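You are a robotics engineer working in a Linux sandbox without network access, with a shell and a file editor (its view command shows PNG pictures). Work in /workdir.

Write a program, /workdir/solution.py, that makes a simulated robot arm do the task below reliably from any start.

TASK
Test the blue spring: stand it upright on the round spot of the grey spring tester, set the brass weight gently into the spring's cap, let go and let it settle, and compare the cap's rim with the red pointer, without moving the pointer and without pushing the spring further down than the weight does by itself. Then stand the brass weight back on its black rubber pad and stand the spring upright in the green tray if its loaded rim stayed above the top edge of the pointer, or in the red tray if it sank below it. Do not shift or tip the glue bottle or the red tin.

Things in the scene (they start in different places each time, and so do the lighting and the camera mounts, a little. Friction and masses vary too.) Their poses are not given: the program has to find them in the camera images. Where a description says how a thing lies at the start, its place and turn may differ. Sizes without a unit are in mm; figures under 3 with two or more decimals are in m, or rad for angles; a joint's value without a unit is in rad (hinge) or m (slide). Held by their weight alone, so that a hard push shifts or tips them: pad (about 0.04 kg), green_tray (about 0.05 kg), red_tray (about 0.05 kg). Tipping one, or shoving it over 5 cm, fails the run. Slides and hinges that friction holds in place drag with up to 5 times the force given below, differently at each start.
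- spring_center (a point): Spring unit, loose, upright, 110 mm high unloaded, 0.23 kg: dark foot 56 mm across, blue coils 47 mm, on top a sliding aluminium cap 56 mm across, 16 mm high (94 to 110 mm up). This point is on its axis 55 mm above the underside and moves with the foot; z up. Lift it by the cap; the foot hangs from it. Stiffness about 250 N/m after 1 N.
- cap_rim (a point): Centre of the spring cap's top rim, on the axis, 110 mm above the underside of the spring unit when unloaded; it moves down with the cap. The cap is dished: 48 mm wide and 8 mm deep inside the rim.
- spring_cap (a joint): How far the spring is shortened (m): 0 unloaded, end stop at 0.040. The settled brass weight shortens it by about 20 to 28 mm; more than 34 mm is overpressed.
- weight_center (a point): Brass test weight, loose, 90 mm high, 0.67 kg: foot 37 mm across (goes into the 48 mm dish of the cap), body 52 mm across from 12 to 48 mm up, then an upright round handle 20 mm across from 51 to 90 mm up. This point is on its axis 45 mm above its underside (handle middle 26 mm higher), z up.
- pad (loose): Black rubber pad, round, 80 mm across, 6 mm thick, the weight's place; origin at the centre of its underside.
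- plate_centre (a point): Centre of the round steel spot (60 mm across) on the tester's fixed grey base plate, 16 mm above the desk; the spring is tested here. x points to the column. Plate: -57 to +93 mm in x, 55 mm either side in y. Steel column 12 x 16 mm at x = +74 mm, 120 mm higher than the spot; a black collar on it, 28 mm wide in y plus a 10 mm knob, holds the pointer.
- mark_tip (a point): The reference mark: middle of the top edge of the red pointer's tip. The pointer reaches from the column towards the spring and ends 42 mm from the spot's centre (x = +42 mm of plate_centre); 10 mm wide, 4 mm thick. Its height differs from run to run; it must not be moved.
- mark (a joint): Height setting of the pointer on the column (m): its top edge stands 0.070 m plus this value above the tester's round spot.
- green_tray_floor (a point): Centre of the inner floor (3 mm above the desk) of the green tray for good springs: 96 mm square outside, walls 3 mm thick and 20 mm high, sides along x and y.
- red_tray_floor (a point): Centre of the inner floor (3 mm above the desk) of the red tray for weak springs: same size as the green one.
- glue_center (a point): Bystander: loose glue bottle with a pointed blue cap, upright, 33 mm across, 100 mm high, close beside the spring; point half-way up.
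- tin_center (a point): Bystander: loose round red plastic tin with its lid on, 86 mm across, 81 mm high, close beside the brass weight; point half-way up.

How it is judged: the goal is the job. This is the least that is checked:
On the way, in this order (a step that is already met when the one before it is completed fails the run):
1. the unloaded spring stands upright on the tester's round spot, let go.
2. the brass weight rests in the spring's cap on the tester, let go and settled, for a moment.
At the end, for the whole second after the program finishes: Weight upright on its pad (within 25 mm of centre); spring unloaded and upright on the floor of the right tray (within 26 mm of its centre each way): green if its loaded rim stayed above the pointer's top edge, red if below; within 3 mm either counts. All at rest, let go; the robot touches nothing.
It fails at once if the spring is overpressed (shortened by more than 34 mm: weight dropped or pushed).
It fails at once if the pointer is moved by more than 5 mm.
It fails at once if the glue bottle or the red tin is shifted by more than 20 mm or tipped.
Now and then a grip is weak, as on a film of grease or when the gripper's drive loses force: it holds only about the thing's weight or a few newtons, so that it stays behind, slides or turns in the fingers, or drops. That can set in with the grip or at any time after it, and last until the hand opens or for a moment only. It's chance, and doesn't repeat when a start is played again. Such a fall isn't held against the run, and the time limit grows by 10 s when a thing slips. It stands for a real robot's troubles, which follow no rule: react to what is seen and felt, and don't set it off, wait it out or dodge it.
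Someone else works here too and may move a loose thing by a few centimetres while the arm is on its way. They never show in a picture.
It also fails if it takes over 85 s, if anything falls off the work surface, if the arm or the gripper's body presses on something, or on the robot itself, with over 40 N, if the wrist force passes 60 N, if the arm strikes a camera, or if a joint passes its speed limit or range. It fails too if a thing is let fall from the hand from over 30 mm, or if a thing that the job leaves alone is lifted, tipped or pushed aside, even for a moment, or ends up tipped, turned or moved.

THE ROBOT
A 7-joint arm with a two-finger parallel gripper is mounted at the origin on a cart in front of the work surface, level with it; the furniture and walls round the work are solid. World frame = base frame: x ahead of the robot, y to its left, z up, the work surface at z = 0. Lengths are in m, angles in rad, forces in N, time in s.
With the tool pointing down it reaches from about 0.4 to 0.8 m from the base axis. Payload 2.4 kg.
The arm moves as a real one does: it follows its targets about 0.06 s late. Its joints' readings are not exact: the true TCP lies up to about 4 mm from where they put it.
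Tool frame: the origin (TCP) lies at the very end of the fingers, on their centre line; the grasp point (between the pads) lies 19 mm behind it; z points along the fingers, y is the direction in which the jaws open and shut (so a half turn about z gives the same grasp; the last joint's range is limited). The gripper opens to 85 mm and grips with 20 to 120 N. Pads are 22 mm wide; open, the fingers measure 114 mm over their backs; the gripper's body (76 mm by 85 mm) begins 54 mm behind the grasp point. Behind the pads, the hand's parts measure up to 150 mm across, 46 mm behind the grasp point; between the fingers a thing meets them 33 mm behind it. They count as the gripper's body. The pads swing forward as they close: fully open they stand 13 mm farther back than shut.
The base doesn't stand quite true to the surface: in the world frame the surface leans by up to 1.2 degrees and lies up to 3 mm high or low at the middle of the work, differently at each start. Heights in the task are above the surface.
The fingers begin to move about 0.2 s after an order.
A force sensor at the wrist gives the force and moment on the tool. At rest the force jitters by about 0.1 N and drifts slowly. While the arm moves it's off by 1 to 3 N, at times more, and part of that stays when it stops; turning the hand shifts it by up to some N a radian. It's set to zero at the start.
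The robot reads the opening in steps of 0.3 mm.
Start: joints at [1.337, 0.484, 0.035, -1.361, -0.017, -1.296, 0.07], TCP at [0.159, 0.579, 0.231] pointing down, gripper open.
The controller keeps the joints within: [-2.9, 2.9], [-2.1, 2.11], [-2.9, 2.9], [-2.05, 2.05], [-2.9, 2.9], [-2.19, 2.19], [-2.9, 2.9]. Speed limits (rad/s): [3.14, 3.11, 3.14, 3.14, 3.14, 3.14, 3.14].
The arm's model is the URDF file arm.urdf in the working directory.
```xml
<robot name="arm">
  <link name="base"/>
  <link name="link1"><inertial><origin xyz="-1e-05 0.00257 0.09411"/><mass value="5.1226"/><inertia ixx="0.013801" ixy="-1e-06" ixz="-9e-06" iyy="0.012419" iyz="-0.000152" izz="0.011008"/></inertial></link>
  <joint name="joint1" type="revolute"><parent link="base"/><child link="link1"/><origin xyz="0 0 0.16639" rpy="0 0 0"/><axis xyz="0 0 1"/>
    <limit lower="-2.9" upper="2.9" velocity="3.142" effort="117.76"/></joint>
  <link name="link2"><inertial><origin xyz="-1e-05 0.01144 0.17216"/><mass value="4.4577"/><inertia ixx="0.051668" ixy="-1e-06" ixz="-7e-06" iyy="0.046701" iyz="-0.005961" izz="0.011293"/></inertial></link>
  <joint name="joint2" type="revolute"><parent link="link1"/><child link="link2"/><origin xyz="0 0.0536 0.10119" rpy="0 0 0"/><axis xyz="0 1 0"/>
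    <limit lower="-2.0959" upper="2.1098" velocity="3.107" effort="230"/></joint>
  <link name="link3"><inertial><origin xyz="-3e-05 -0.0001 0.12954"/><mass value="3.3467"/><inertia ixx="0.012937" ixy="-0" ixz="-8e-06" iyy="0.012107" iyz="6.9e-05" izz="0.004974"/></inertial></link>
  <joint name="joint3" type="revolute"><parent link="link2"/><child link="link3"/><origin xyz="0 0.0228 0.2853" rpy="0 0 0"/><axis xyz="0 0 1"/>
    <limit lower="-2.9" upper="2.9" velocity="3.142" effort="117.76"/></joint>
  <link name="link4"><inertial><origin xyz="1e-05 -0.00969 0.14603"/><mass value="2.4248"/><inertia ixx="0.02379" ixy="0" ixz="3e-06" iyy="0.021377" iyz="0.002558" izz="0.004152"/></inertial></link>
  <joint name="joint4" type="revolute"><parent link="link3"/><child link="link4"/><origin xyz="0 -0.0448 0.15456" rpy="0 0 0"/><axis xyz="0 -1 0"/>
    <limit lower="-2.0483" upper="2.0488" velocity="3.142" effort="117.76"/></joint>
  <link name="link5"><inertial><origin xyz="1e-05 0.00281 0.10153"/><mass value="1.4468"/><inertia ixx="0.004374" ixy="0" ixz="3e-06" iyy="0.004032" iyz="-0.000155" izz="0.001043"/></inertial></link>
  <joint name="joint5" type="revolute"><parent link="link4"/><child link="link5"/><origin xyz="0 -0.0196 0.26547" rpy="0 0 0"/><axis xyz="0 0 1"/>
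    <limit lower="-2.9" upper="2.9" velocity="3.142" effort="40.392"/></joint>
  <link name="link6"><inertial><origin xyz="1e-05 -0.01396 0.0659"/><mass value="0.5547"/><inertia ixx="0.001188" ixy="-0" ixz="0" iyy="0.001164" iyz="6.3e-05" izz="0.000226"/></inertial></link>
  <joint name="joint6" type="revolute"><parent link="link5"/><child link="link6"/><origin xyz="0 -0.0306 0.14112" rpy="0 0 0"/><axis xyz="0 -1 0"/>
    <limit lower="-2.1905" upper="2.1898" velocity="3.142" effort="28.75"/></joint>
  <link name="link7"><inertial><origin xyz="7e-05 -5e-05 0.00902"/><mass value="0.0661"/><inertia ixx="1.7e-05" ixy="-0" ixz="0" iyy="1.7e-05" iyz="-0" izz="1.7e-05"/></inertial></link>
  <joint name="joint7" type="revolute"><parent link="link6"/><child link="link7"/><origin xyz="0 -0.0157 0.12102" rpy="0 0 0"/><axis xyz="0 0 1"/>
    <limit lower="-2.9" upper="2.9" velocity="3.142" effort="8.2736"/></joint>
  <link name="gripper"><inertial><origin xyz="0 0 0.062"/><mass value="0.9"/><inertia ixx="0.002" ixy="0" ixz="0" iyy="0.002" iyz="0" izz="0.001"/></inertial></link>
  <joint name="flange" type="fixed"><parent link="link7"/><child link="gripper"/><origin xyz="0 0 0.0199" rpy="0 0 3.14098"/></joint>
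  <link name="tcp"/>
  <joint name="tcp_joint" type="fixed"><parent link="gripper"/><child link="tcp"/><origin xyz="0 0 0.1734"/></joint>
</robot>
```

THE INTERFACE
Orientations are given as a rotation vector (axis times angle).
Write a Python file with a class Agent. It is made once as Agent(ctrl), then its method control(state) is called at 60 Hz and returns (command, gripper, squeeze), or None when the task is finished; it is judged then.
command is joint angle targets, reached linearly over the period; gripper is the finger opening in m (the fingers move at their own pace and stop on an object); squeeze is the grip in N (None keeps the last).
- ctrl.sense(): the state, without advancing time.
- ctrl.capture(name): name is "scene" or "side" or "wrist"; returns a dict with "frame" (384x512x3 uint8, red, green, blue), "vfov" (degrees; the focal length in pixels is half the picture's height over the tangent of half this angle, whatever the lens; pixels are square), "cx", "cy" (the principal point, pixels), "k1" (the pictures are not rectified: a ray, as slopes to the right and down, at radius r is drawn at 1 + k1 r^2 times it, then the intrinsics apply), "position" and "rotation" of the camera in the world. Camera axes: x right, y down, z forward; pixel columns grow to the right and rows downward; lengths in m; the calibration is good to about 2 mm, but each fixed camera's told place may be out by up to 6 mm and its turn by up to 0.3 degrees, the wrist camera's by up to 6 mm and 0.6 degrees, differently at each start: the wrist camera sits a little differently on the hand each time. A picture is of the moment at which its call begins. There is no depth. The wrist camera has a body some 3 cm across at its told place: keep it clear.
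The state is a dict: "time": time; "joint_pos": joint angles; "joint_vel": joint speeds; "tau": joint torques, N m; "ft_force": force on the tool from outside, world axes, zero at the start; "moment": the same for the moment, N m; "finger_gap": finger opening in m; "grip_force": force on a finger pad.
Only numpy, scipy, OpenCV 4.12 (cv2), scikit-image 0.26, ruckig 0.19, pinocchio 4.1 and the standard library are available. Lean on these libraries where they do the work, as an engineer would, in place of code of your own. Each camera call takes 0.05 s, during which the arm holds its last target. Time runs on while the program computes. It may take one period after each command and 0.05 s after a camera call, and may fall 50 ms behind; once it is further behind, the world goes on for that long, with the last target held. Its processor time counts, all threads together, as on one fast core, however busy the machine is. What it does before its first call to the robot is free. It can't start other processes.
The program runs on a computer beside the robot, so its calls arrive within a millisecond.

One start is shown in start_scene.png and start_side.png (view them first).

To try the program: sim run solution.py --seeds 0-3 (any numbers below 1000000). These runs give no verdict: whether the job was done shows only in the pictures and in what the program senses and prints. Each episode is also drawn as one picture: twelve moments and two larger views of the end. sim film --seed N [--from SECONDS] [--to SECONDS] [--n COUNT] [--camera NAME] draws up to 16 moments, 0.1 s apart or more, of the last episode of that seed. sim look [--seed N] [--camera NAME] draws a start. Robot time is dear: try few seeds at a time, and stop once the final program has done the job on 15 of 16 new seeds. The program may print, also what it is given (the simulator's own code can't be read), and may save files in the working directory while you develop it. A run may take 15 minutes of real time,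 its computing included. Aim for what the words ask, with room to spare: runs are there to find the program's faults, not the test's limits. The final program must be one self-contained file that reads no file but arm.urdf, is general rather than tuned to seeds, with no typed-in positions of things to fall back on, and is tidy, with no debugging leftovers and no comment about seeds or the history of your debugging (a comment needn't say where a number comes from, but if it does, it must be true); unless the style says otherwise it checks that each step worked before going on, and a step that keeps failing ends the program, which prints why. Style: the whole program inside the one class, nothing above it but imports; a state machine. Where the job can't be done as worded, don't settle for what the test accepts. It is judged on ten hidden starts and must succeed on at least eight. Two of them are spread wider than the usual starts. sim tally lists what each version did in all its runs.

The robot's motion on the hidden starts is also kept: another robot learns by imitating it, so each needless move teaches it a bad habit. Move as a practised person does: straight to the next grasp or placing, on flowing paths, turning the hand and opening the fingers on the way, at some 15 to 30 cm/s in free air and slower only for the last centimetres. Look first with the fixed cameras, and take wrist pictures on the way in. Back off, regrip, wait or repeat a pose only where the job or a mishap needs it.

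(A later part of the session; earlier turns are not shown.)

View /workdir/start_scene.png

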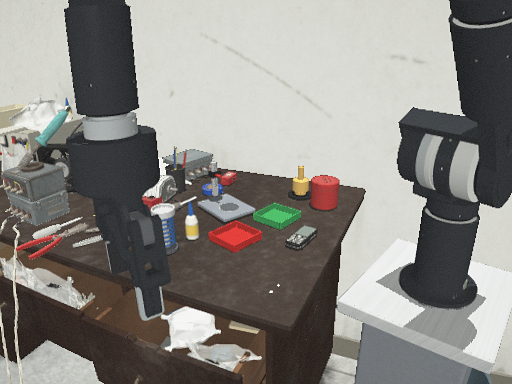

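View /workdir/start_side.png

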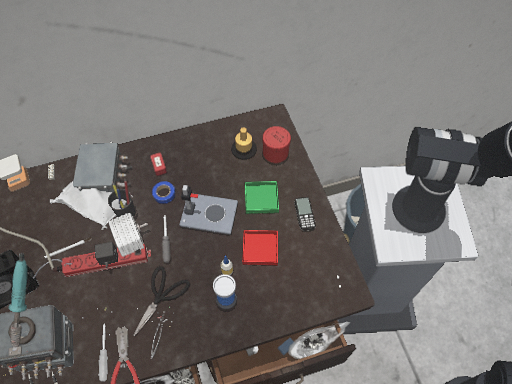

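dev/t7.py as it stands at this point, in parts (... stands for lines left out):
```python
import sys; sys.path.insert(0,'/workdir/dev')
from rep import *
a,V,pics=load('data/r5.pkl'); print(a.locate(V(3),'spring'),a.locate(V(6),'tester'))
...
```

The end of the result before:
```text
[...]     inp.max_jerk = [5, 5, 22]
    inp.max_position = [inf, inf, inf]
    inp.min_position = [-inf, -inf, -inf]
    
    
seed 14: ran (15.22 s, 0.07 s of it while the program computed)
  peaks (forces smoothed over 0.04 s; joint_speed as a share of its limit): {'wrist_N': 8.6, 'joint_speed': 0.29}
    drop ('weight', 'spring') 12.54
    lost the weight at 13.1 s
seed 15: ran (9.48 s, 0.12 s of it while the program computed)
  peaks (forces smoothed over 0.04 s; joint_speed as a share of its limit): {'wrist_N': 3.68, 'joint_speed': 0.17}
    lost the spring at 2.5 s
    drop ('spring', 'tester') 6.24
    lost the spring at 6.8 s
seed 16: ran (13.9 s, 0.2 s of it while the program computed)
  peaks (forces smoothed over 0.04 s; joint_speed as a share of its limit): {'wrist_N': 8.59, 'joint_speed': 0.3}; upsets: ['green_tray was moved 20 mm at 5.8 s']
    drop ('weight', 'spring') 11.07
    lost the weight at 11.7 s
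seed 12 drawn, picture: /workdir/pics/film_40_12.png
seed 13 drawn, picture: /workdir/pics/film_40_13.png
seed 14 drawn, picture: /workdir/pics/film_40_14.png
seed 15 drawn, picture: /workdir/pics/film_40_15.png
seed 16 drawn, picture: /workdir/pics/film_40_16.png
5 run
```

```bash
cd /workdir; head -12 data/r15.txt | cut -c1-140; tail -n 5 data/r1[12346].txt | cut -c1-130; python - <<'E'
import pickle,numpy as np,cv2
t=[]
for s in range(11,17):
    P=pickle.load(open(f'data/r{s}.pkl','rb'))[1]; k=[p for p in P if p['tag']=='search']
    t+= [p['frame'][:,:,::-1] for p in k[-2:]]
P=pickle.load(open(f'data/r15.pkl','rb'))[1]; t+=[p['frame'][:,:,::-1] for p in P[2:6]]
cv2.imwrite('pics/m.png',np.vstack([np.hstack(t[i:i+4]) for i in range(0,16,4)]))
E
```

View /workdir/pics/m.png

```text
0.00 [1] approach spring tester [158.7 578.6 230.6] yaw 75 F [0. 0. 0.]
2.13 [2]   locate spring True [526.5 214.2  -0.8] d [ 4.1 -5.7 -0.8] m0.80 f0.72/133
2.13 [2]   locate glue True [488.9 287.8   0. ] d [ 1.1 -4.4  0. ] m0.64 
2.50 [3]   locate spring False [526.5 214.2  -0.8] d [0. 0. 0.] m0.83 f0.67/160
2.50 [3] search spring tester [517.4 220.2 130.6] yaw 57 F [0.8 0.3 0.7]
3.78 [5]   locate spring True [522.8 217.    0.7] d [-3.7  2.8  0.7] m0.81 f0.93/220
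3.78 [5] approach spring tester [527.  214.5 219. ] yaw 57 F [-0.9  0.2  1.2]
4.47 [6]   locate spring True [523.1 217.3  -2.2] d [ 0.3  0.3 -3. ] m0.81 f0.97/233
4.72 [6] grasp spring tester [522.2 217.1 121.3] yaw 59 F [ 0.3 -0.  -0.1]
5.55 [6] lift spring tester [522.9 217.2  79.3] yaw 60 F [-0.2 -0.2  0.5]
5.85 [7]   hold True [ 0.3 -0.3 81.4] f1.00/136
5.85 [7] carry spring tester [521.2 216.6  93.2] yaw 60 F [-0.9 -0.7 -3.9]
==> data/r11.txt <==
4.03 [5]   hold True [-2.  -0.1 85.4] f0.93/161
4.33 [6]   hold False [-2.  -0.1 85.4] f0.04/8
4.39 [6] search spring tester [490.8  93.4 133.2] yaw 32 F [ 0.6 -0.4 -2.1]
5.59 [8]   locate spring False [489.3  92.3  -0. ] d [0. 0. 0.] m0.45 
5.59 [8] None spring tester [517.2  32.8 219.3] yaw 29 F [0.  0.2 1.4]

==> data/r12.txt <==
11.15 [12]   sight True [41.3 -6.3 97.7] 0.78 m0.84 f0.85/56
11.25 [13]   hold False [ 0.2  0.2 57.7] f0.03/3
11.32 [13] search weight spring [ 553.1 -131.7  211.3] yaw 18 F [-0.2  0.3  0.3]
12.05 [15]   locate weight False [ 553.8 -132.     0.7] d [0. 0. 0.] m0.00 
12.05 [15] None weight spring [538.9 -81.  215.7] yaw 17 F [ 0.1 -0.5 -0.3]

==> data/r13.txt <==
10.31 [13] approach weight spring [584.  -43.2  92.9] yaw 24 F [-0.1 -0.  -0. ]
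11.28 [14]   locate weight True [ 625.9 -223.5    4.5] d [ 4.3  6.5 -1.5] m0.71 f1.00/132
11.28 [14]   locate tin False [ 515.6 -252.1    0. ] d [0. 0. 0.] m0.37 
11.62 [15]   locate weight True [ 626.  -224.1    3.3] d [ 0.  -0.6 -1.2] m0.86 f1.00/127
11.78 [15] grasp weight spring [ 624.1 -224.3  109.3] yaw 23 F [-0.1  0.1 -0.7]

==> data/r14.txt <==
12.83 [14]   hold True [-0.2  0.9 74.7] f1.00/84
13.05 [15]   hold False [-0.2  0.9 74.7] f0.06/6
13.12 [15] search weight spring [604.4  44.8 204.6] yaw 41 F [-0.9 -0.6 -1.5]
13.82 [17]   locate weight False [605.1  43.9  -1.2] d [0. 0. 0.] m0.00 
13.82 [17] None weight spring [601.5  35.8 215.7] yaw 41 F [-0.  -0.3 -0.9]

==> data/r16.txt <==
11.32 [11]   hold True [-0.  -0.4 57.6] f1.00/78
11.60 [12]   hold False [-0.  -0.4 57.6] f0.05/4
11.67 [12] search weight spring [570.5 -96.2 201.1] yaw 53 F [ 0.6  0.6 -0.5]
12.50 [14]   locate weight False [570.5 -95.9   0.1] d [0. 0. 0.] m0.71 f0.31/29
12.50 [14] None weight spring [583.4 -28.5 217.3] yaw 53 F [-0.4 -0.6  0.5]
```

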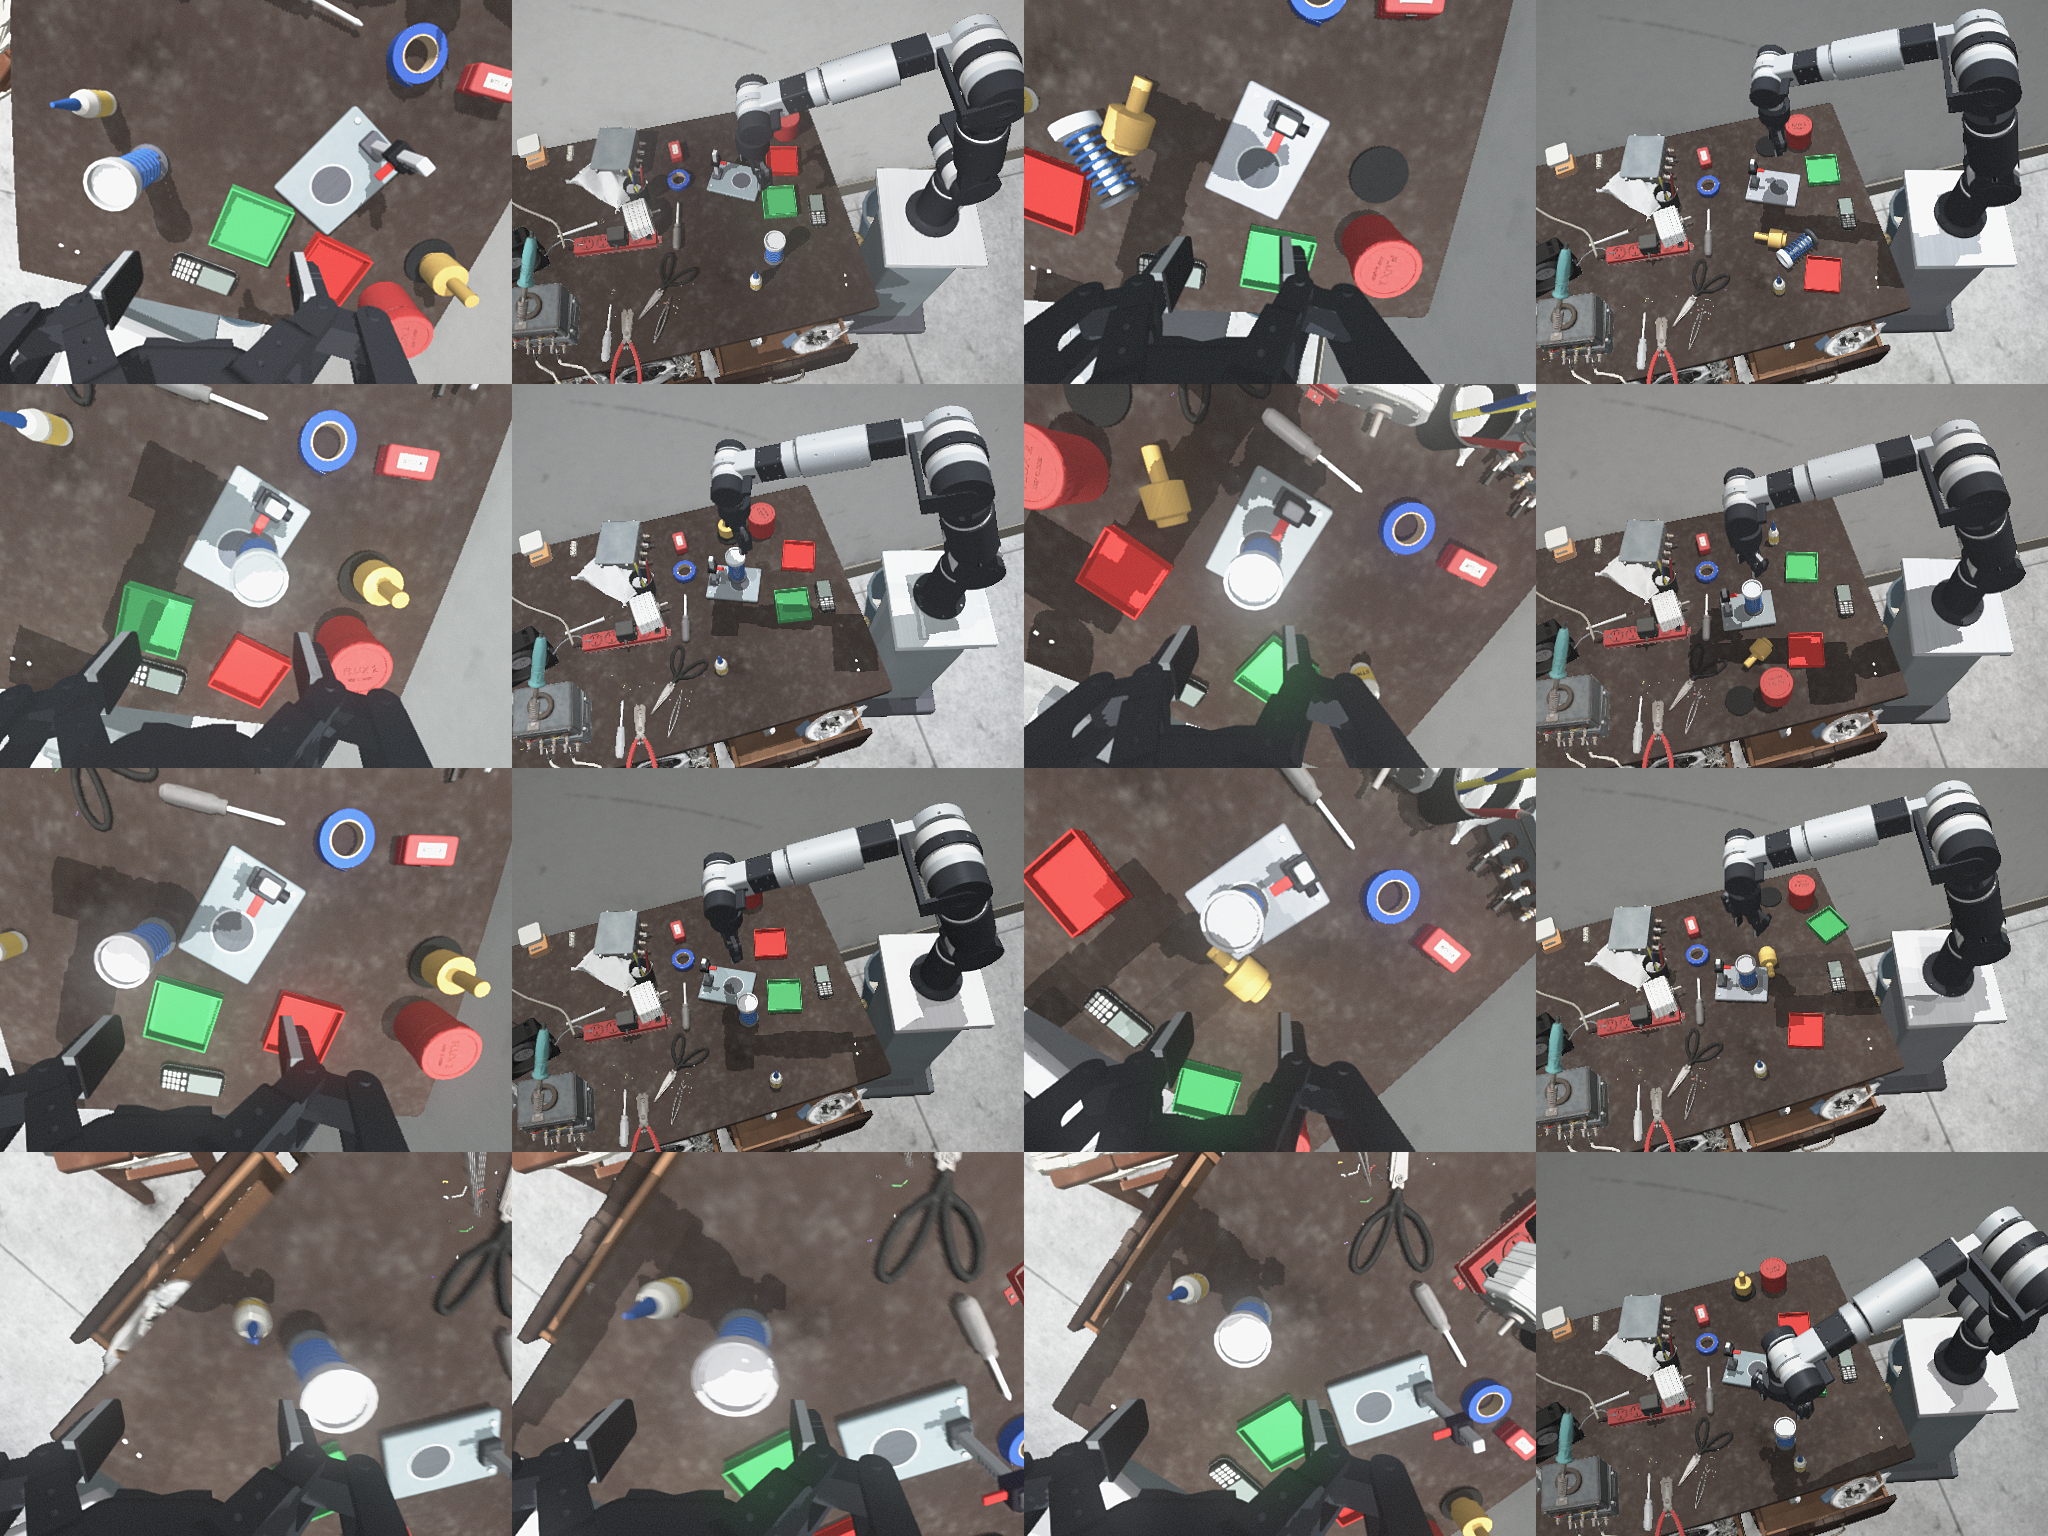

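```bash
cd /workdir; python - <<'E'
import sys; sys.path.insert(0,'dev')
from ed import edit
edit([
(('    SPRING_HEIGHT, DISH_DEPTH','    # height of the surface'),'''    DISH_DEPTH, POINTER_X = .008, .042
    # width gripped, finger opening, squeeze, TCP height for the grip, middle of the gripped part,
    # full height, radius when lying, weight in N, speed of setting down
    GRIPS = {"spring": SimpleNamespace(width=.056, opening=.085, squeeze=50, level=.082, middle=.102,
                                       height=.110, radius=.028, load=2.26, creep=.022),
             "weight": SimpleNamespace(width=.020, opening=.050, squeeze=70, level=.056, middle=.075,
                                       height=.090, radius=.026, load=6.57, creep=.014)}
'''),
(('    # upright cylinders to keep','    def __init__'),'''    # upright cylinders to keep clear of: x and z of the top in the thing's frame, radius
    BULK = {"spring": [(0, .025, .028), (0, .065, .028), (0, .110, .028)],
            "weight": [(0, .020, .026), (0, .048, .026), (0, .090, .010)],
            "tin": [(0, .081, .043)],
            "glue": [(0, .068, .0165), (0, .100, .008)],
            "tester": [(.049, .120, .007), (.074, .136, .021)]}

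'''),
('+ self.SPRING_HEIGHT - rim','+ self.GRIPS["spring"].height - rim'),
('+ self.SPRING_HEIGHT + .02)','+ self.GRIPS["spring"].height + .02)'),
("acceleration=[.9, .9, 4], jerk=[5, 5, 22])      # x, y, yaw","acceleration=[.9, .9, 4, 3], jerk=[5, 5, 22, 15])     # x, y, yaw, pitch"),
("jerk=[7])                    # z","jerk=[7])                              # z"),
("[x, y, self.heading(self.pose.rotation)]","[x, y, self.heading(self.pose.rotation), 0]"),
(('        square = [self.spin(a)','        self.at["glue"] = '),'''        for name in ("spring", "weight", "tin", "red tray", "green tray", "tester"):
            score, p, R = self.scan(side, name)[0]
            if score < .45:
                yield from self.wait(.3)
                return "survey" if self.may_try("survey") else self.give_up(f"cannot find the {name}")
            fit = self.fit(side, self.edges[name], p, R, self.freedom(name, R, level=True), (3, 2, 2))
            self.at[name], self.turned[name] = fit.p, self.spin(self.heading(fit.R))
'''),
('        self.attempts["survey"] += 1\n',''),
('''        if self.tray is None:
            if not''','''        fallen = [name for name in self.GRIPS if self.is_lying(self.turned[name])]
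        if fallen:
            job = ("weight", "pad") if "weight" in fallen else ("spring", self.tray or "tester")
        elif self.tray is None:
            if not'''),
(('        self.attempts[job] += 1','    def state_approach'),'''        if not self.may_try(job):
            return self.give_up(f"cannot get the {self.thing} onto the {self.place}")
        return "right" if fallen else "approach"

'''),
('''                self.locate(view, "glue" if name == "spring" else "tin")
''','''                self.locate(view, "glue" if name == "spring" else "tin")
            return seen
'''),
('''        return "grasp" if seen else "search"''','''        return "grasp" if seen else self.lost("is not where it was")'''),
(('''        self.climb(level, .12)''','    def state_lift'),'''        if not (yield from self.take_hold(level, .12, grip.squeeze)):
            return self.lost("was missed")
        self.seat = self.at[name].copy()
        return "lift"

'''),
('''self.wrist_view())):
            return "search"
        if self.thing == "weight"''','''self.wrist_view())):
            return self.lost("stayed behind")
        if self.thing == "weight"'''),
(('''                self.sight_pointer(view)

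        if not (yield from self.travel(aim, look))''','        return "load" if place'),'''                self.sight_pointer(view)
            return seen

        if not (yield from self.travel(aim, look)):
            return self.lost("dropped")
        if not seen:
            if not self.may_try("see " + place):
                return self.give_up(f"cannot see the {place}")
            self.halt()
            self.find(self.view(self.ctrl.capture("side")), place)
            return "carry"
'''),
('''        touch = self.seat[2] + self.hang[2]
        hanging = deque([-load], maxlen=40)''','''        touch = self.seat[2] - (self.pose.rotation @ self.hang)[2]
        hanging = deque([-load], maxlen=40)'''),
('''                self.halt()
                return "search"
            push''','''                return self.lost("found no seat")
            push'''),
('''                self.halt()
                return "search"
            if pressed > .025''','''                return self.lost("dropped")
            if pressed > .025'''),
('''        view = yield from self.wrist_view()
        if not self.locate(view, name):
            return "search"
''','''        if self.is_lying(self.turned[name]):
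            self.turned[name] = np.eye(3)
            return "search"
        view = yield from self.wrist_view()
        if not self.locate(view, name):
            return self.lost("is not where it was set down")
'''),
('''        self.attempts["compare"] += 1
        if self.attempts["compare"] > self.TRIES:''','''        if not self.may_try("compare"):'''),
('''        if not self.locate(view, "weight"):
            return "search"''','''        if not self.locate(view, "weight"):
            return self.lost("is not in the cap")'''),
(('    def state_search','    def state_finish'),'''    def state_search(self):
        """Let go, rise, and look for spring and weight, upright or fallen, with wrist and side cameras."""
        self.halt()
        if self.hang is not None:
            self.at[self.thing], self.hang = self.pose.act(self.hang), None
        self.opening = self.GRIPS[self.thing].opening
        yield from self.wait(.45)
        x, y, yaw, pitch = self.across.input.current_position
        lookout = self.HIGH if abs(pitch) > .01 else .22
        yield from self.move([x, y, lookout, yaw, pitch])
        missing = ["spring", "weight"]
        for shift in ([0, 0], [-.08, 0], [-.08, -.15 * np.sign(y)]):
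            yield from self.move([x + shift[0], y + shift[1], lookout, yaw, 0])
            yield from self.wait(.2)
            wrist = yield from self.wrist_view()
            side = self.view(self.ctrl.capture("side"))
            missing = [name for name in missing
                       if not (self.locate(wrist, name) or self.find(wrist, name) or self.find(side, name))]
            if not missing:
                self.locate(wrist, "pad")
                return "plan"
        return self.give_up(f"cannot find the {missing[0]}")

    def state_right(self):
        """Pick a fallen thing up with the hand aslant and turn it upright on the way to its place."""
        name, grip = self.thing, self.GRIPS[self.thing]
        self.opening = grip.opening
        centre = self.at[name] + self.turned[name][:, 2] * grip.height / 2
        yaw = self.best_yaw(centre + [0, 0, .15], name)
        yield from self.travel(lambda: (centre + self.spin(yaw) @ [-.04, 0, .15], yaw))
        yield from self.wait(.3)
        if not self.locate((yield from self.wrist_view()), name):
            return self.lost("is not where it fell")
        self.seat = self.at[self.place] + [0, 0, self.SEATS[self.place][0]]
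        route = self.righting_route()
        if route is None:
            return self.give_up(f"the fallen {name} lies where the hand cannot right it")
        pick, put = route
        yield from self.move(self.overhead(pick))
        yield from self.move(pick + [0, 0, .045, 0, 0])
        if not (yield from self.take_hold(pick[2], .04, 120)):
            return self.lost("was missed")
        put[:3] = self.seat - self.hand_rotation(put[:3], *put[3:]) @ self.hang
        for waypoint in (self.overhead(pick), self.overhead(put), put + [0, 0, .03, 0, 0]):
            yield from self.move(waypoint)
            if self.has_dropped():
                return self.lost("dropped")
        return "lower"

'''),
("    TRIES = 5\n","    HIGH = .26                  # TCP height at which the hand may swing a thing round\n    TRIES = 5\n"),
('''    def give_up(self, why):''','''    def take_hold(self, level, speed, squeeze):
        """Go down to `level` and close the fingers; False if blocked or closed on the wrong width."""
        grip = self.GRIPS[self.thing]
        self.climb(level, speed)
        self.squeeze = squeeze
        while (seconds := self.time_left(self.upward)) > self.DT:
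            if np.linalg.norm(self.force()) > 8:
                self.halt(self.pose.translation[2] + .002)
                if self.height() > level + .010:
                    return False
                break
            if seconds < .22:
                self.opening = grip.width - .012
            yield
        self.opening = grip.width - .012
        for _ in range(round(1.2 / self.DT)):
            yield
            if self.sensed["grip_force"] > 10 or self.sensed["finger_gap"] < grip.width - .008:
                break
        yield from self.wait(.05)
        self.hang = self.pose.actInv(self.at[self.thing]) * [1, 0, 1]
        self.grip = self.sensed["finger_gap"], self.sensed["grip_force"]
        return abs(self.sensed["finger_gap"] - grip.width) < .004

    def may_try(self, step):
        self.attempts[step] += 1
        return self.attempts[step] <= self.TRIES

    def lost(self, how):
        print(f"{self.sensed['time']:.1f} s: the {self.thing} {how}")
        return "search"

    def give_up(self, why):'''),
('''print(f"the {self.thing} lags in the fingers at {self.sensed['time']:.1f} s")''','''print(f"{self.sensed['time']:.1f} s: the {self.thing} lags in the fingers")'''),
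('''    def is_around(''','''    @staticmethod
    def is_lying(R):
        return R[2, 2] < .7

    def is_around('''),
('''                yield from look(True)
                goal, yaw = aim()
                if np.linalg.norm(goal[:2] - old[:2]) < .004:
                    final_looks = 0
''','''                seen = yield from look(True)
                goal, yaw = aim()
                if not seen:
                    yield from self.wait(.2)
                elif np.linalg.norm(goal[:2] - old[:2]) < .004:
                    final_looks = 0
'''),
(("        here, line = self.position(), self.across.input","        seconds = self.time_left(self.across)"),'''        here = self.position()
        self.head_for([goal[0], goal[1], yaw, 0])
'''),
("            line.control_interface = ruckig.ControlInterface.Velocity\n            return np.inf","            self.across.input.control_interface = ruckig.ControlInterface.Velocity\n            return np.inf"),
(('    def gaps(self','    def best_yaw'),'''    @staticmethod
    def hand_spheres(opening):
        """The hand as spheres (x, y, z, radius) in the tool frame: fingers, knuckles, body, camera."""
        finger, knuckle = opening / 2 + .006, .040 + .2 * opening
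        return np.array([(0, finger, -.014, .014), (0, -finger, -.014, .014), (0, knuckle, -.060, .020),
                         (0, -knuckle, -.060, .020), (0, 0, -.113, .043), (.084, .024, -.142, .022)])

    def obstacles(self, ignored):
        """Rows of (x, y, top, radius)."""
        return np.array([[*(self.at[name] + self.turned[name] @ [x, 0, z] + [0, 0, r * (1 - self.turned[name][2, 2])]), r]
                         for name, bulk in self.BULK.items() if name != ignored for x, z, r in bulk])

    def gaps(self, poses, spheres, ignored):
        """For upright hand poses (x, y, yaw): each sphere's sideways gap to each obstacle, the TCP height
        below which the pair can meet, and each sphere's gap to the wall."""
        x, y, z, radius = spheres.T
        c, s = np.cos(poses[:, 2:3]), np.sin(poses[:, 2:3])
        centres = poses[:, None, :2] + np.stack([c * x + s * y, s * x - c * y], -1)
        things = self.obstacles(ignored)
        gaps = np.linalg.norm(centres[:, :, None] - things[:, :2], axis=-1) - radius[:, None] - things[:, 3]
        normal, distance = self.wall
        return gaps, things[:, 2] + (z + radius)[:, None], distance - centres @ normal - radius

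'''),
('''        gaps, heights, _ = self.gaps(path, max(self.opening, self.sensed["finger_gap"]), held, [held])
''','''        spheres = self.hand_spheres(max(self.opening, self.sensed["finger_gap"]))
        if held:
            spheres = np.vstack([spheres, (0, 0, self.hang[2] - .028, .028)])
        gaps, heights, _ = self.gaps(path, spheres, held)
'''),
("self.gaps(poses, self.GRIPS[name].opening, None, [name])","self.gaps(poses, self.hand_spheres(self.GRIPS[name].opening), name)"),
('''    # ------------------------------------------------------------------ motion
''','''    def overhead(self, waypoint):
        return np.r_[waypoint[:2], self.HIGH, waypoint[3:]]

    def righting_route(self):
        """Waypoints (x, y, z, yaw, pitch) to pick the fallen thing up and to put it on its seat, or None."""
        grip, axis = self.GRIPS[self.thing], self.turned[self.thing][:, 2]
        held_at = self.at[self.thing] + axis * grip.middle
        bearing, seat_bearing = (np.arctan2(p[1], p[0]) for p in (held_at, self.seat))
        routes = []
        for slant, sense in product(np.radians([45, 30, 55, 15, 0]), (1, -1)):
            yaw = bearing + (np.arctan2(-sense * axis[1], -sense * axis[0]) - bearing + np.pi) % (2 * np.pi) - np.pi
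            pick = np.r_[held_at + self.tool_rotation(yaw, sense * slant)[:, 2] * .013, yaw, sense * slant]
            pitch = sense * (slant + np.arcsin(axis[2]) - np.pi / 2)
            for end in seat_bearing + np.linspace(-2.6, 2.6, 14):
                put = np.r_[self.seat + [0, 0, grip.middle] + self.tool_rotation(end, pitch)[:, 2] * .013, end, pitch]
                room = min(self.room(pick), self.room(put))
                if room > 0:
                    routes.append((abs(slant - np.pi / 4) + .1 * abs(end - yaw) - 50 * min(room, .015), pick, put))
        here = np.r_[self.position(), self.across.input.current_position[2:]]
        for _, pick, put in sorted(routes, key=lambda route: route[0]):
            up, over = self.overhead(pick), self.overhead(put)
            if self.can_follow([here, up, pick, up, over, put, over, over * [1, 1, 1, 1, 0]]):
                return pick, put
        return None

    def room(self, waypoint):
        """Least gap from the slanted hand and wrist, on their way down to a waypoint, to anything else."""
        spheres = np.vstack([self.hand_spheres(self.GRIPS[self.thing].opening),
                             (0, 0, -.170, .042), (0, 0, -.240, .042), (0, 0, -.314, .065)])
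        centres, radius = waypoint[:3] + spheres[:, :3] @ self.tool_rotation(*waypoint[3:]).T, spheres[:, 3]
        things = self.obstacles(self.thing)
        beside = np.linalg.norm(centres[:, None, :2] - things[:, :2], axis=-1) - things[:, 3]
        above = centres[:, 2:] - things[:, 2]
        normal, distance = self.wall
        return min((np.hypot(np.maximum(beside, 0), np.maximum(above, 0)) - radius[:, None]).min(),
                   (distance - centres[:, :2] @ normal - radius).min(),
                   (centres[:, 2] - radius - self.at["tester"][2] - .012)[2:].min())

    def can_follow(self, waypoints):
        """Whether the arm gets through the waypoints smoothly and well inside its joint limits."""
        q = self.q
        for a, b in zip(waypoints, waypoints[1:]):
            for w in np.linspace(a, b, int(np.linalg.norm((b - a) * [1, 1, 1, .2, .2]) / .02) + 2):
                previous, q = q, self.inverse(q, w[:3], self.tool_rotation(*w[3:]))
                if abs(q - previous).max() > .2 or np.any(abs(q) > self.model.upperPositionLimit - .05) or abs(q[3]) < .4:
                    return False
        return True

    # ------------------------------------------------------------------ motion
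'''),
("from types import SimpleNamespace\n","from itertools import product\nfrom types import SimpleNamespace\n"),
('''        limits.synchronization = ruckig.Synchronization.Phase
''',''),
('''        axes.solver.calculate(axes.input, axes.path)
''','''        try:
            axes.input.synchronization = ruckig.Synchronization.Phase
            axes.solver.calculate(axes.input, axes.path)
        except ruckig.RuckigError:      # stretching a tiny remainder to a common duration can fail numerically
            axes.input.synchronization, axes.input.minimum_duration = ruckig.Synchronization.No, None
            axes.solver.calculate(axes.input, axes.path)
'''),
('''    def climb(self''','''    def head_for(self, target, turn_rate=TURN_RATE):
        line = self.across.input
        step = abs(np.subtract(target, line.current_position)[:2])
        speed = self.SPEED * max(step.max() / (np.linalg.norm(step) + 1e-9), .71)
        line.control_interface = ruckig.ControlInterface.Position
        line.target_position, line.max_velocity = target, [speed, speed, turn_rate, turn_rate]

    def move(self, waypoint):
        """Straight to (x, y, z, yaw, pitch), with no regard to obstacles."""
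        x, y, z, yaw, pitch = waypoint
        self.head_for([x, y, yaw, pitch], .8)
        self.climb(z, self.CLIMB)
        while max(self.time_left(self.across), self.time_left(self.upward)) > .1:
            yield

    def climb(self'''),
(('    def hand_rotation','    def next_joints'),'''    @staticmethod
    def tool_rotation(yaw, pitch):
        return pin.rpy.rpyToMatrix(np.pi, -pitch, yaw)

    def hand_rotation(self, tcp, yaw, pitch=0):
        """The tool's rotation, leaning only as far as keeps the elbow off its limits."""
        shoulder, tool, folded, stretched = .2676, .3143, .455, .832
        R = self.tool_rotation(yaw, pitch)
        x, y, z = tcp - tool * R[:, 2]
        radius = np.hypot(x, y)
        near, far = (np.sqrt(max(reach ** 2 - (z - shoulder) ** 2, 0)) for reach in (folded, stretched))
        outward = .004 * (np.logaddexp(0, (near - radius) / .004) - np.logaddexp(0, (radius - far) / .004))
        return pin.exp3(np.array([-y, x, 0]) / radius * outward / tool) @ R

'''),
(('''        R = self.hand_rotation(tcp, self.across''','    # ------------------------------------------------------------------ looking'),'''        q = self.inverse(self.q, tcp, self.hand_rotation(tcp, *self.across.input.current_position[2:]))
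        self.q = np.clip(q, self.model.lowerPositionLimit + .01, self.model.upperPositionLimit - .01)
        return self.q

    def inverse(self, q, tcp, R):
        for _ in range(2):
            pose = self.forward(q)
            error = np.r_[tcp - pose.translation, pin.log3(R @ pose.rotation.T)]
            J = pin.computeFrameJacobian(self.model, self.data, q, self.tcp_frame, pin.LOCAL_WORLD_ALIGNED)
            elbow_up = -.01 * q * (np.arange(7) == 2)
            q = q + elbow_up + J.T @ np.linalg.solve(J @ J.T + 1e-5 * np.eye(6), error - J @ elbow_up)
        return q

'''),
(('''    @staticmethod
    def freedom''','    def locate'),'''    def freedom(self, name, R, level=False):
        """How far a fit may shift and turn a thing."""
        if self.is_lying(R):
            return [.005, .005, .001, .02, .02, .15]
        tilt = .012 if name == "weight" and not level else 1e-4
        return [.005, .005, 1e-5 if level else .004, tilt, tilt, .1 if name.endswith(("tester", "tray")) else 1e-4]

'''),
(('''        if fit.support < (.7 if name''','    def best_fit'),'''        return self.accept(name, fit, score)

    def accept(self, name, fit, score):
        """Take a fit as the thing's place if colours and edges agree well enough."""
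        lying = self.is_lying(fit.R)
        if fit.count < 30 or fit.support + score < (1.05 if lying else 1.3) or fit.support < (.35 if lying else .55):
            return False
        self.at[name], self.turned[name] = fit.p, fit.R if lying else self.spin(self.heading(fit.R))
        return True

    def find(self, view, name):
        """Look for a thing anywhere in the picture; spring and weight may have fallen over."""
        if name == "weight":
            self.at[name], self.turned[name] = self.at["spring"] + [0, 0, .078], np.eye(3)
            if self.locate(view, name) and self.stands_on(name, "spring"):
                return True
        hits = self.scan(view, name, fallen=name in self.GRIPS)
        hits = [self.match(view, self.shapes[name], p, R, .015) + (R,) for _, p, R in hits[:4]]
        fit, score = max(((self.best_fit(view, name, [p], R), score) for score, p, R in hits),
                         key=lambda pair: pair[0].support + pair[1])
        return self.accept(name, fit, score)

'''),
('''            fits.append(self.fit(view, self.edges[name], p, R, self.freedom(name)))''','''            parts = (self.shapes if self.is_lying(R) else self.edges)[name]
            fits.append(self.fit(view, parts, p, R, self.freedom(name, R)))'''),
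('self.freedom("tester"), (4, 2, 2))','self.freedom("tester", R), (4, 2, 2))'),
(('    def scan(','    def find_wall'),'''    def scan(self, view, name, fallen=False):
        """Search the arm's whole reach for a round cue of the thing, then try its poses at the best places.

        Returns (score, place, rotation) triples, best first.
        """
        cue = self.cues[name] if fallen or name == "tester" else self.shapes[name]
        yaws = range(-180, 180, 10) if name == "tester" else range(-45, 45, 15) if name.endswith("tray") else [0]
        poses = [(np.zeros(3), self.spin(np.radians(yaw))) for yaw in yaws]
        if fallen:
            grip = self.GRIPS[name]
            for R in (pin.rpy.rpyToMatrix(0, np.pi / 2, np.radians(yaw)) for yaw in range(-180, 180, 15)):
                poses.append(([0, 0, grip.radius] - .4 * grip.height * R[:, 2], R))
        desk = self.at["tester"][2] if "tester" in self.at else 0
        anchors = [np.array([r * np.cos(a), r * np.sin(a), desk]) for r in (.43, .59, .75) for a in np.linspace(-.8, .8, 7)]
        hits = sorted((self.match(view, cue, p, np.eye(3), .1) for p in anchors), key=lambda hit: -hit[0])
        places = []
        for score, p in hits:
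            if len(places) < 3 and score >= .6 * hits[0][0] and all(np.linalg.norm(p - q) > .06 for q in places):
                places.append(p)
        shape = self.shapes[name] + (cue[1:] if name == "tester" else [])
        return sorted((self.match(view, shape, p + shift, R, .04 if fallen else .02) + (R,)
                       for p in places for shift, R in poses), key=lambda hit: -hit[0])

'''),
('''            "spot": [(cylinder(.053, .016), "steel"), (cylinder(.0272, .016), "dull")],
''',''),
('''                          tester=self.shapes["tester"] + self.shapes["spot"][1:])
''','''                          tester=[(plate, "steel"), (spot, "dull")])
        self.cues = {"tester": [(cylinder(.053, .016), "steel"), (spot, "dull")],
                     "spring": [(cylinder(.024, .02, .05), "blue")], "weight": [(cylinder(.024, .02, .04), "brass")]}
'''),
("        cap = cylinder(.0278, .094, .110)\n","        cap, spot = cylinder(.0278, .094, .110), cylinder(.0272, .016)\n"),
('''"weight": [(cylinder(.0255, .0125, .048), "brass"), (cylinder(.0098, .051, .090), "brass")],''','''"weight": [(cylinder(.0183, 0, .012), "brass"), (cylinder(.0098, .050, .090), "brass"),
                       (cylinder(.0255, .0125, .048), "brass")],'''),
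('''`shapes` to find them, `edges` to fit them, `bodies` to blank them."""''','''`cues` to spot them in any pose, `shapes` to match them,
        `edges` to fit them and `bodies` to blank them out."""'''),
(('        rows, hulls = [], []','    def fit('),'''        rows, hulls = [], []
        for part, (points, _) in enumerate(parts):
            points = points @ R.T + p
            pixels = self.project(view, points).astype(np.float32)
            i = cv2.convexHull(pixels, returnPoints=False)[:, 0]
            i = np.r_[i, i[0]]
            side = np.diff(pixels[i], axis=0)
            length = np.hypot(*side.T) + 1e-9
            normals = np.c_[side[:, 1], -side[:, 0]] / length[:, None]
            along = np.r_[0, np.cumsum(length)]
            n = int(np.clip(along[-1] / 1.5, 12, 120))
            t = (np.arange(n) + .5) * along[-1] / n
            k = np.minimum(np.searchsorted(along, t), len(side)) - 1
            u = ((t - along[k]) / length[k])[:, None]
            rows.append(np.c_[points[i[k]] * (1 - u) + points[i[k + 1]] * u, normals[k], np.full(n, part)])
            hulls.append((normals, np.sum(normals * pixels[i[:-1]], 1)))
        rows = np.vstack(rows)
        pixels = self.project(view, rows[:, :3]).astype(np.float32)
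        visible = cv2.remap(view.free, pixels[:, :1], pixels[:, 1:], cv2.INTER_NEAREST)[:, 0] > 0
        if all(colour == "brass" for _, colour in parts):       # no edge where brass overlaps brass
            for part, (normals, offsets) in enumerate(hulls):
                visible &= (rows[:, 5] == part) | ((pixels @ normals.T - offsets).max(1) > 1)
        return rows[visible]

'''),
])
E
cat > dev/t8.py <<'E'
import sys,time; sys.path.insert(0,'/workdir/dev')
from rep import *
tiles=[]
for s in (11,12,13,14,15,16):
    a,V,pics=load(f'data/r{s}.pkl'); k=[i for i,p in enumerate(pics) if p['tag']=='search'][-2:]
    w=V(k[0]); a.locate(w,'tester'); side=a.view(pics[k[1]]); at=dict(a.at)
    for v,i in ((side,k[1]),(w,k[0])):
        im=pics[i]['frame'][:,:,::-1].copy(); z=2 if v is side else 1; im=cv2.resize(im,None,fx=z,fy=z); a.at=dict(at)
        o=a.accept; a.accept=lambda n,f,sc:(print('     ',n,'%.2f %.2f %d'%(sc,f.support,f.count)),o(n,f,sc))[1]
        for n in ('spring','weight','pad','green tray'):
            t=time.process_time(); ok=a.find(v,n); print(s,pics[i]['name'],n,ok,a.at[n]*1e3,a.turned[n][:,2],'%.2fs'%(time.process_time()-t))
            if ok:
                for pts,_ in a.shapes[n]: cv2.polylines(im,[cv2.convexHull(np.round(a.project(v,pts@a.turned[n].T+a.at[n])*z).astype(np.int32))],True,(0,255,255))
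        a.accept=o; tiles.append(im if z==1 else im[250:634,230:742])
    for n,pl in (('weight','pad'),('spring','tester')):
        if a.is_lying(a.turned[n]):
            a.thing=n; a.q=np.array(a.sensed['joint_pos']); a.across.input.current_position=[*a.pose.translation[:2],a.heading(a.pose.rotation),0]; a.upward.input.current_position=[a.pose.translation[2]]
            a.seat=a.at[pl]+[0,0,a.SEATS[pl][0]]; t=time.process_time(); r=a.righting_route(); print('   ROUTE',n,r and [x*[1e3,1e3,1e3,57.3,57.3] for x in r],time.process_time()-t)
cv2.imwrite('pics/m.png',np.vstack([np.hstack(tiles[i:i+4]) for i in range(0,12,4)]))
E
python dev/surv.py | cut -c1-90; python dev/t8.py
```

View /workdir/pics/m.png

```text
      spring 0.88 0.82 73
11 side spring True [470.1 144.6  -1.9] [0. 0. 1.] 0.29s
      weight 0.16 0.22 15
11 side weight False [470.1 144.6  76.1] [0. 0. 1.] 0.30s
      pad 0.61 0.24 12
11 side pad False [ 542.8 -310.    -0. ] [0. 0. 1.] 0.06s
      green tray 0.88 0.93 80
11 side green tray True [458.5 -24.7  -0.1] [0. 0. 1.] 0.07s
      spring 0.89 0.94 216
11 wrist spring True [460.4 145.2  -5.4] [ 0. -0.  1.] 0.38s
      weight 0.94 0.99 111
11 wrist weight True [ 530.8 -310.8    1.3] [ 0. -0.  1.] 0.19s
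      pad 0.48 0.74 74
11 wrist pad False [ 542.8 -310.    -0. ] [0. 0. 1.] 0.07s
      green tray 0.88 1.00 120
11 wrist green tray True [449.4 -25.   -1.3] [0. 0. 1.] 0.21s
      spring 0.66 0.61 60
12 side spring True [443.5  82.3  28.2] [ 0.7  0.7 -0. ] 0.29s
      weight 0.85 0.97 57
12 side weight True [515.5  94.4  26.3] [ 1.  -0.2  0. ] 0.10s
      pad 0.74 0.57 28
12 side pad False [ 578.4 -241.3    0. ] [0. 0. 1.] 0.05s
      green tray 0.89 1.00 81
12 side green tray True [ 406.  -149.6    1.3] [0. 0. 1.] 0.07s
      spring 0.54 0.51 107
12 wrist spring False [615.3 235.4  -0. ] [ 0.7  0.7 -0. ] 0.55s
      weight 0.85 0.97 148
12 wrist weight True [511.2  87.8  26.3] [ 1.  -0.2  0. ] 0.14s
      pad 0.94 1.00 120
12 wrist pad True [ 570.2 -241.6   -3.7] [0. 0. 1.] 0.07s
      green tray 0.75 1.00 68
12 wrist green tray True [ 404.2 -146.1    1.6] [0. 0. 1.] 0.16s
   ROUTE weight [array([578.8,  76.7,  15.5, 170.7,  30. ]), array([ 560.9, -247.9,   70.7,   34.3,  -59.7])] 0.16437927600000002
   ROUTE spring [array([691.4, 303.3, -13.3,  41.7,  -0. ]), array([543.4, -71.3, 118.3,  48.7,  90.2])] 0.32269778700000007
      spring 0.83 0.81 65
13 side spring True [591.2 -81.4  -2.1] [0. 0. 1.] 0.13s
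      weight 0.48 0.45 20
13 side weight False [591.2 -81.4  75.9] [0. 0. 1.] 0.10s
      pad 0.65 0.21 9
13 side pad False [ 621.7 -230.7    0. ] [0. 0. 1.] 0.04s
      green tray 0.88 1.00 89
13 side green tray True [429.2  24.6  -0. ] [0. 0. 1.] 0.05s
      spring 0.77 0.85 203
13 wrist spring True [593.5 -67.3  13.5] [0. 0. 1.] 0.49s
      weight 0.79 1.00 101
13 wrist weight True [ 626.2 -223.9    3.7] [0. 0. 1.] 0.18s
      pad 0.73 0.20 12
13 wrist pad False [ 621.7 -230.7    0. ] [0. 0. 1.] 0.07s
      green tray 0.86 1.00 96
13 wrist green tray True [434.5  28.   -1. ] [0. 0. 1.] 0.15s
      spring 0.82 0.80 66
14 side spring True [607.6  20.9  -2.1] [0. 0. 1.] 0.13s
      weight 0.84 0.95 57
14 side weight True [562.9 141.6  23.7] [ 0.6  0.8 -0. ] 0.10s
      pad 0.91 1.00 63
14 side pad True [630.9 300.2  -3. ] [ 0. -0.  1.] 0.05s
      green tray 0.96 1.00 82
14 side green tray True [ 468.7 -113.3    0.1] [ 0. -0.  1.] 0.06s
      spring 0.72 0.87 209
14 wrist spring True [599.7  35.2  14.1] [0. 0. 1.] 0.44s
      weight 0.84 0.94 151
14 wrist weight True [560.1 142.3  24. ] [ 0.6  0.8 -0. ] 0.20s
      pad 0.81 0.94 60
14 wrist pad True [624.4 305.3  -4.9] [0. 0. 1.] 0.08s
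      green tray 0.80 1.00 56
14 wrist green tray True [ 461.4 -109.8   -1.6] [ 0. -0.  1.] 0.17s
   ROUTE weight None 0.052925756999998796
      spring 0.79 0.71 62
15 side spring True [554.  103.7  -4.6] [ 0. -0.  1.] 0.29s
      weight 0.22 0.23 16
15 side weight False [554.  103.7  73.4] [0. 0. 1.] 0.19s
      pad 0.61 0.23 11
15 side pad False [ 636.4 -278.4   -0. ] [0. 0. 1.] 0.04s
      green tray 0.96 1.00 89
15 side green tray True [450.8  45.   -2.5] [ 0. -0.  1.] 0.05s
      spring 0.85 0.97 226
15 wrist spring True [554.5 104.3  -0.3] [ 0. -0.  1.] 0.45s
      weight 0.86 0.98 110
15 wrist weight True [ 637.3 -279.4   -1.5] [ 0. -0.  1.] 0.29s
      pad 0.25 0.61 19
15 wrist pad False [ 636.4 -278.4   -0. ] [0. 0. 1.] 0.10s
      green tray 0.97 0.99 119
15 wrist green tray True [452.1  43.    1.8] [ 0. -0.  1.] 0.17s
      spring 0.77 0.73 60
16 side spring True [603.5  -4.9  -0.9] [0. 0. 1.] 0.18s
      weight 0.75 0.69 25
      weight 0.87 1.00 50
16 side weight True [549.1 -97.6  25.3] [-0.2  1.   0. ] 0.15s
      pad 0.76 0.74 35
16 side pad True [ 532.9 -314.    -0.4] [ 0. -0.  1.] 0.06s
      green tray 0.91 0.96 76
16 side green tray True [ 354.8 -191.2    0.9] [0. 0. 1.] 0.07s
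      spring 0.28 0.35 50
16 wrist spring False [632.1 330.5   0. ] [0. 0. 1.] 0.40s
      weight 0.85 0.92 121
16 wrist weight True [541.7 -90.6  25.7] [-0.2  1.   0. ] 0.20s
      pad 0.63 0.10 7
16 wrist pad False [ 533.7 -320.7   -0. ] [ 0. -0.  1.] 0.09s
      green tray 0.80 0.83 85
16 wrist green tray True [ 349.2 -183.2    4. ] [0. 0. 1.] 0.17s
   ROUTE weight [array([530.8, -25.6,  17.5,  99.5, -45. ]), array([ 542.7, -320.1,   71.7,    3.4,   44.3])] 0.07691093899999935
Traceback (most recent call last):
  File "/workdir/dev/surv.py", line 10, in <module>
    t=time.process_time(); a.control(d['state']); print(i,'%.2f'%(time.process_time()-t),a.state,sc,a.at['tester'][:2],'%.0f'%np.degrees(a.heading(a.turned['tester'])),a.at['glue'][:2],a.wall,a.camera_shift*1e3,'yaw %.0f'%np.degrees(a.across.input.target_position[2]))
                           ~~~~~~~~~^^^^^^^^^^^^
  File "/workdir/solution.py", line 81, in control
    next(self.running)
    ~~~~^^^^^^^^^^^^^^
  File "/workdir/solution.py", line 94, in state_survey
    score, p, R = self.scan(side, name)[0]
                  ~~~~~~~~~^^^^^^^^^^^^
  File "/workdir/dev/surv.py", line 9, in <lambda>
    a.scan=lambda *x:(lambda r:(sc.append(round(r[0],2)),r)[1])(o(*x))
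                     ~~~~~~~~~~~~~~~~~~~~~~~~~~~~~~~~~~~~~~~~~~^^^^^^^
  File "/workdir/dev/surv.py", line 9, in <lambda>
    a.scan=lambda *x:(lambda r:(sc.append(round(r[0],2)),r)[1])(o(*x))
                                          ~~~~~^^^^^^^^
TypeError: type tuple doesn't define __round__ method
```

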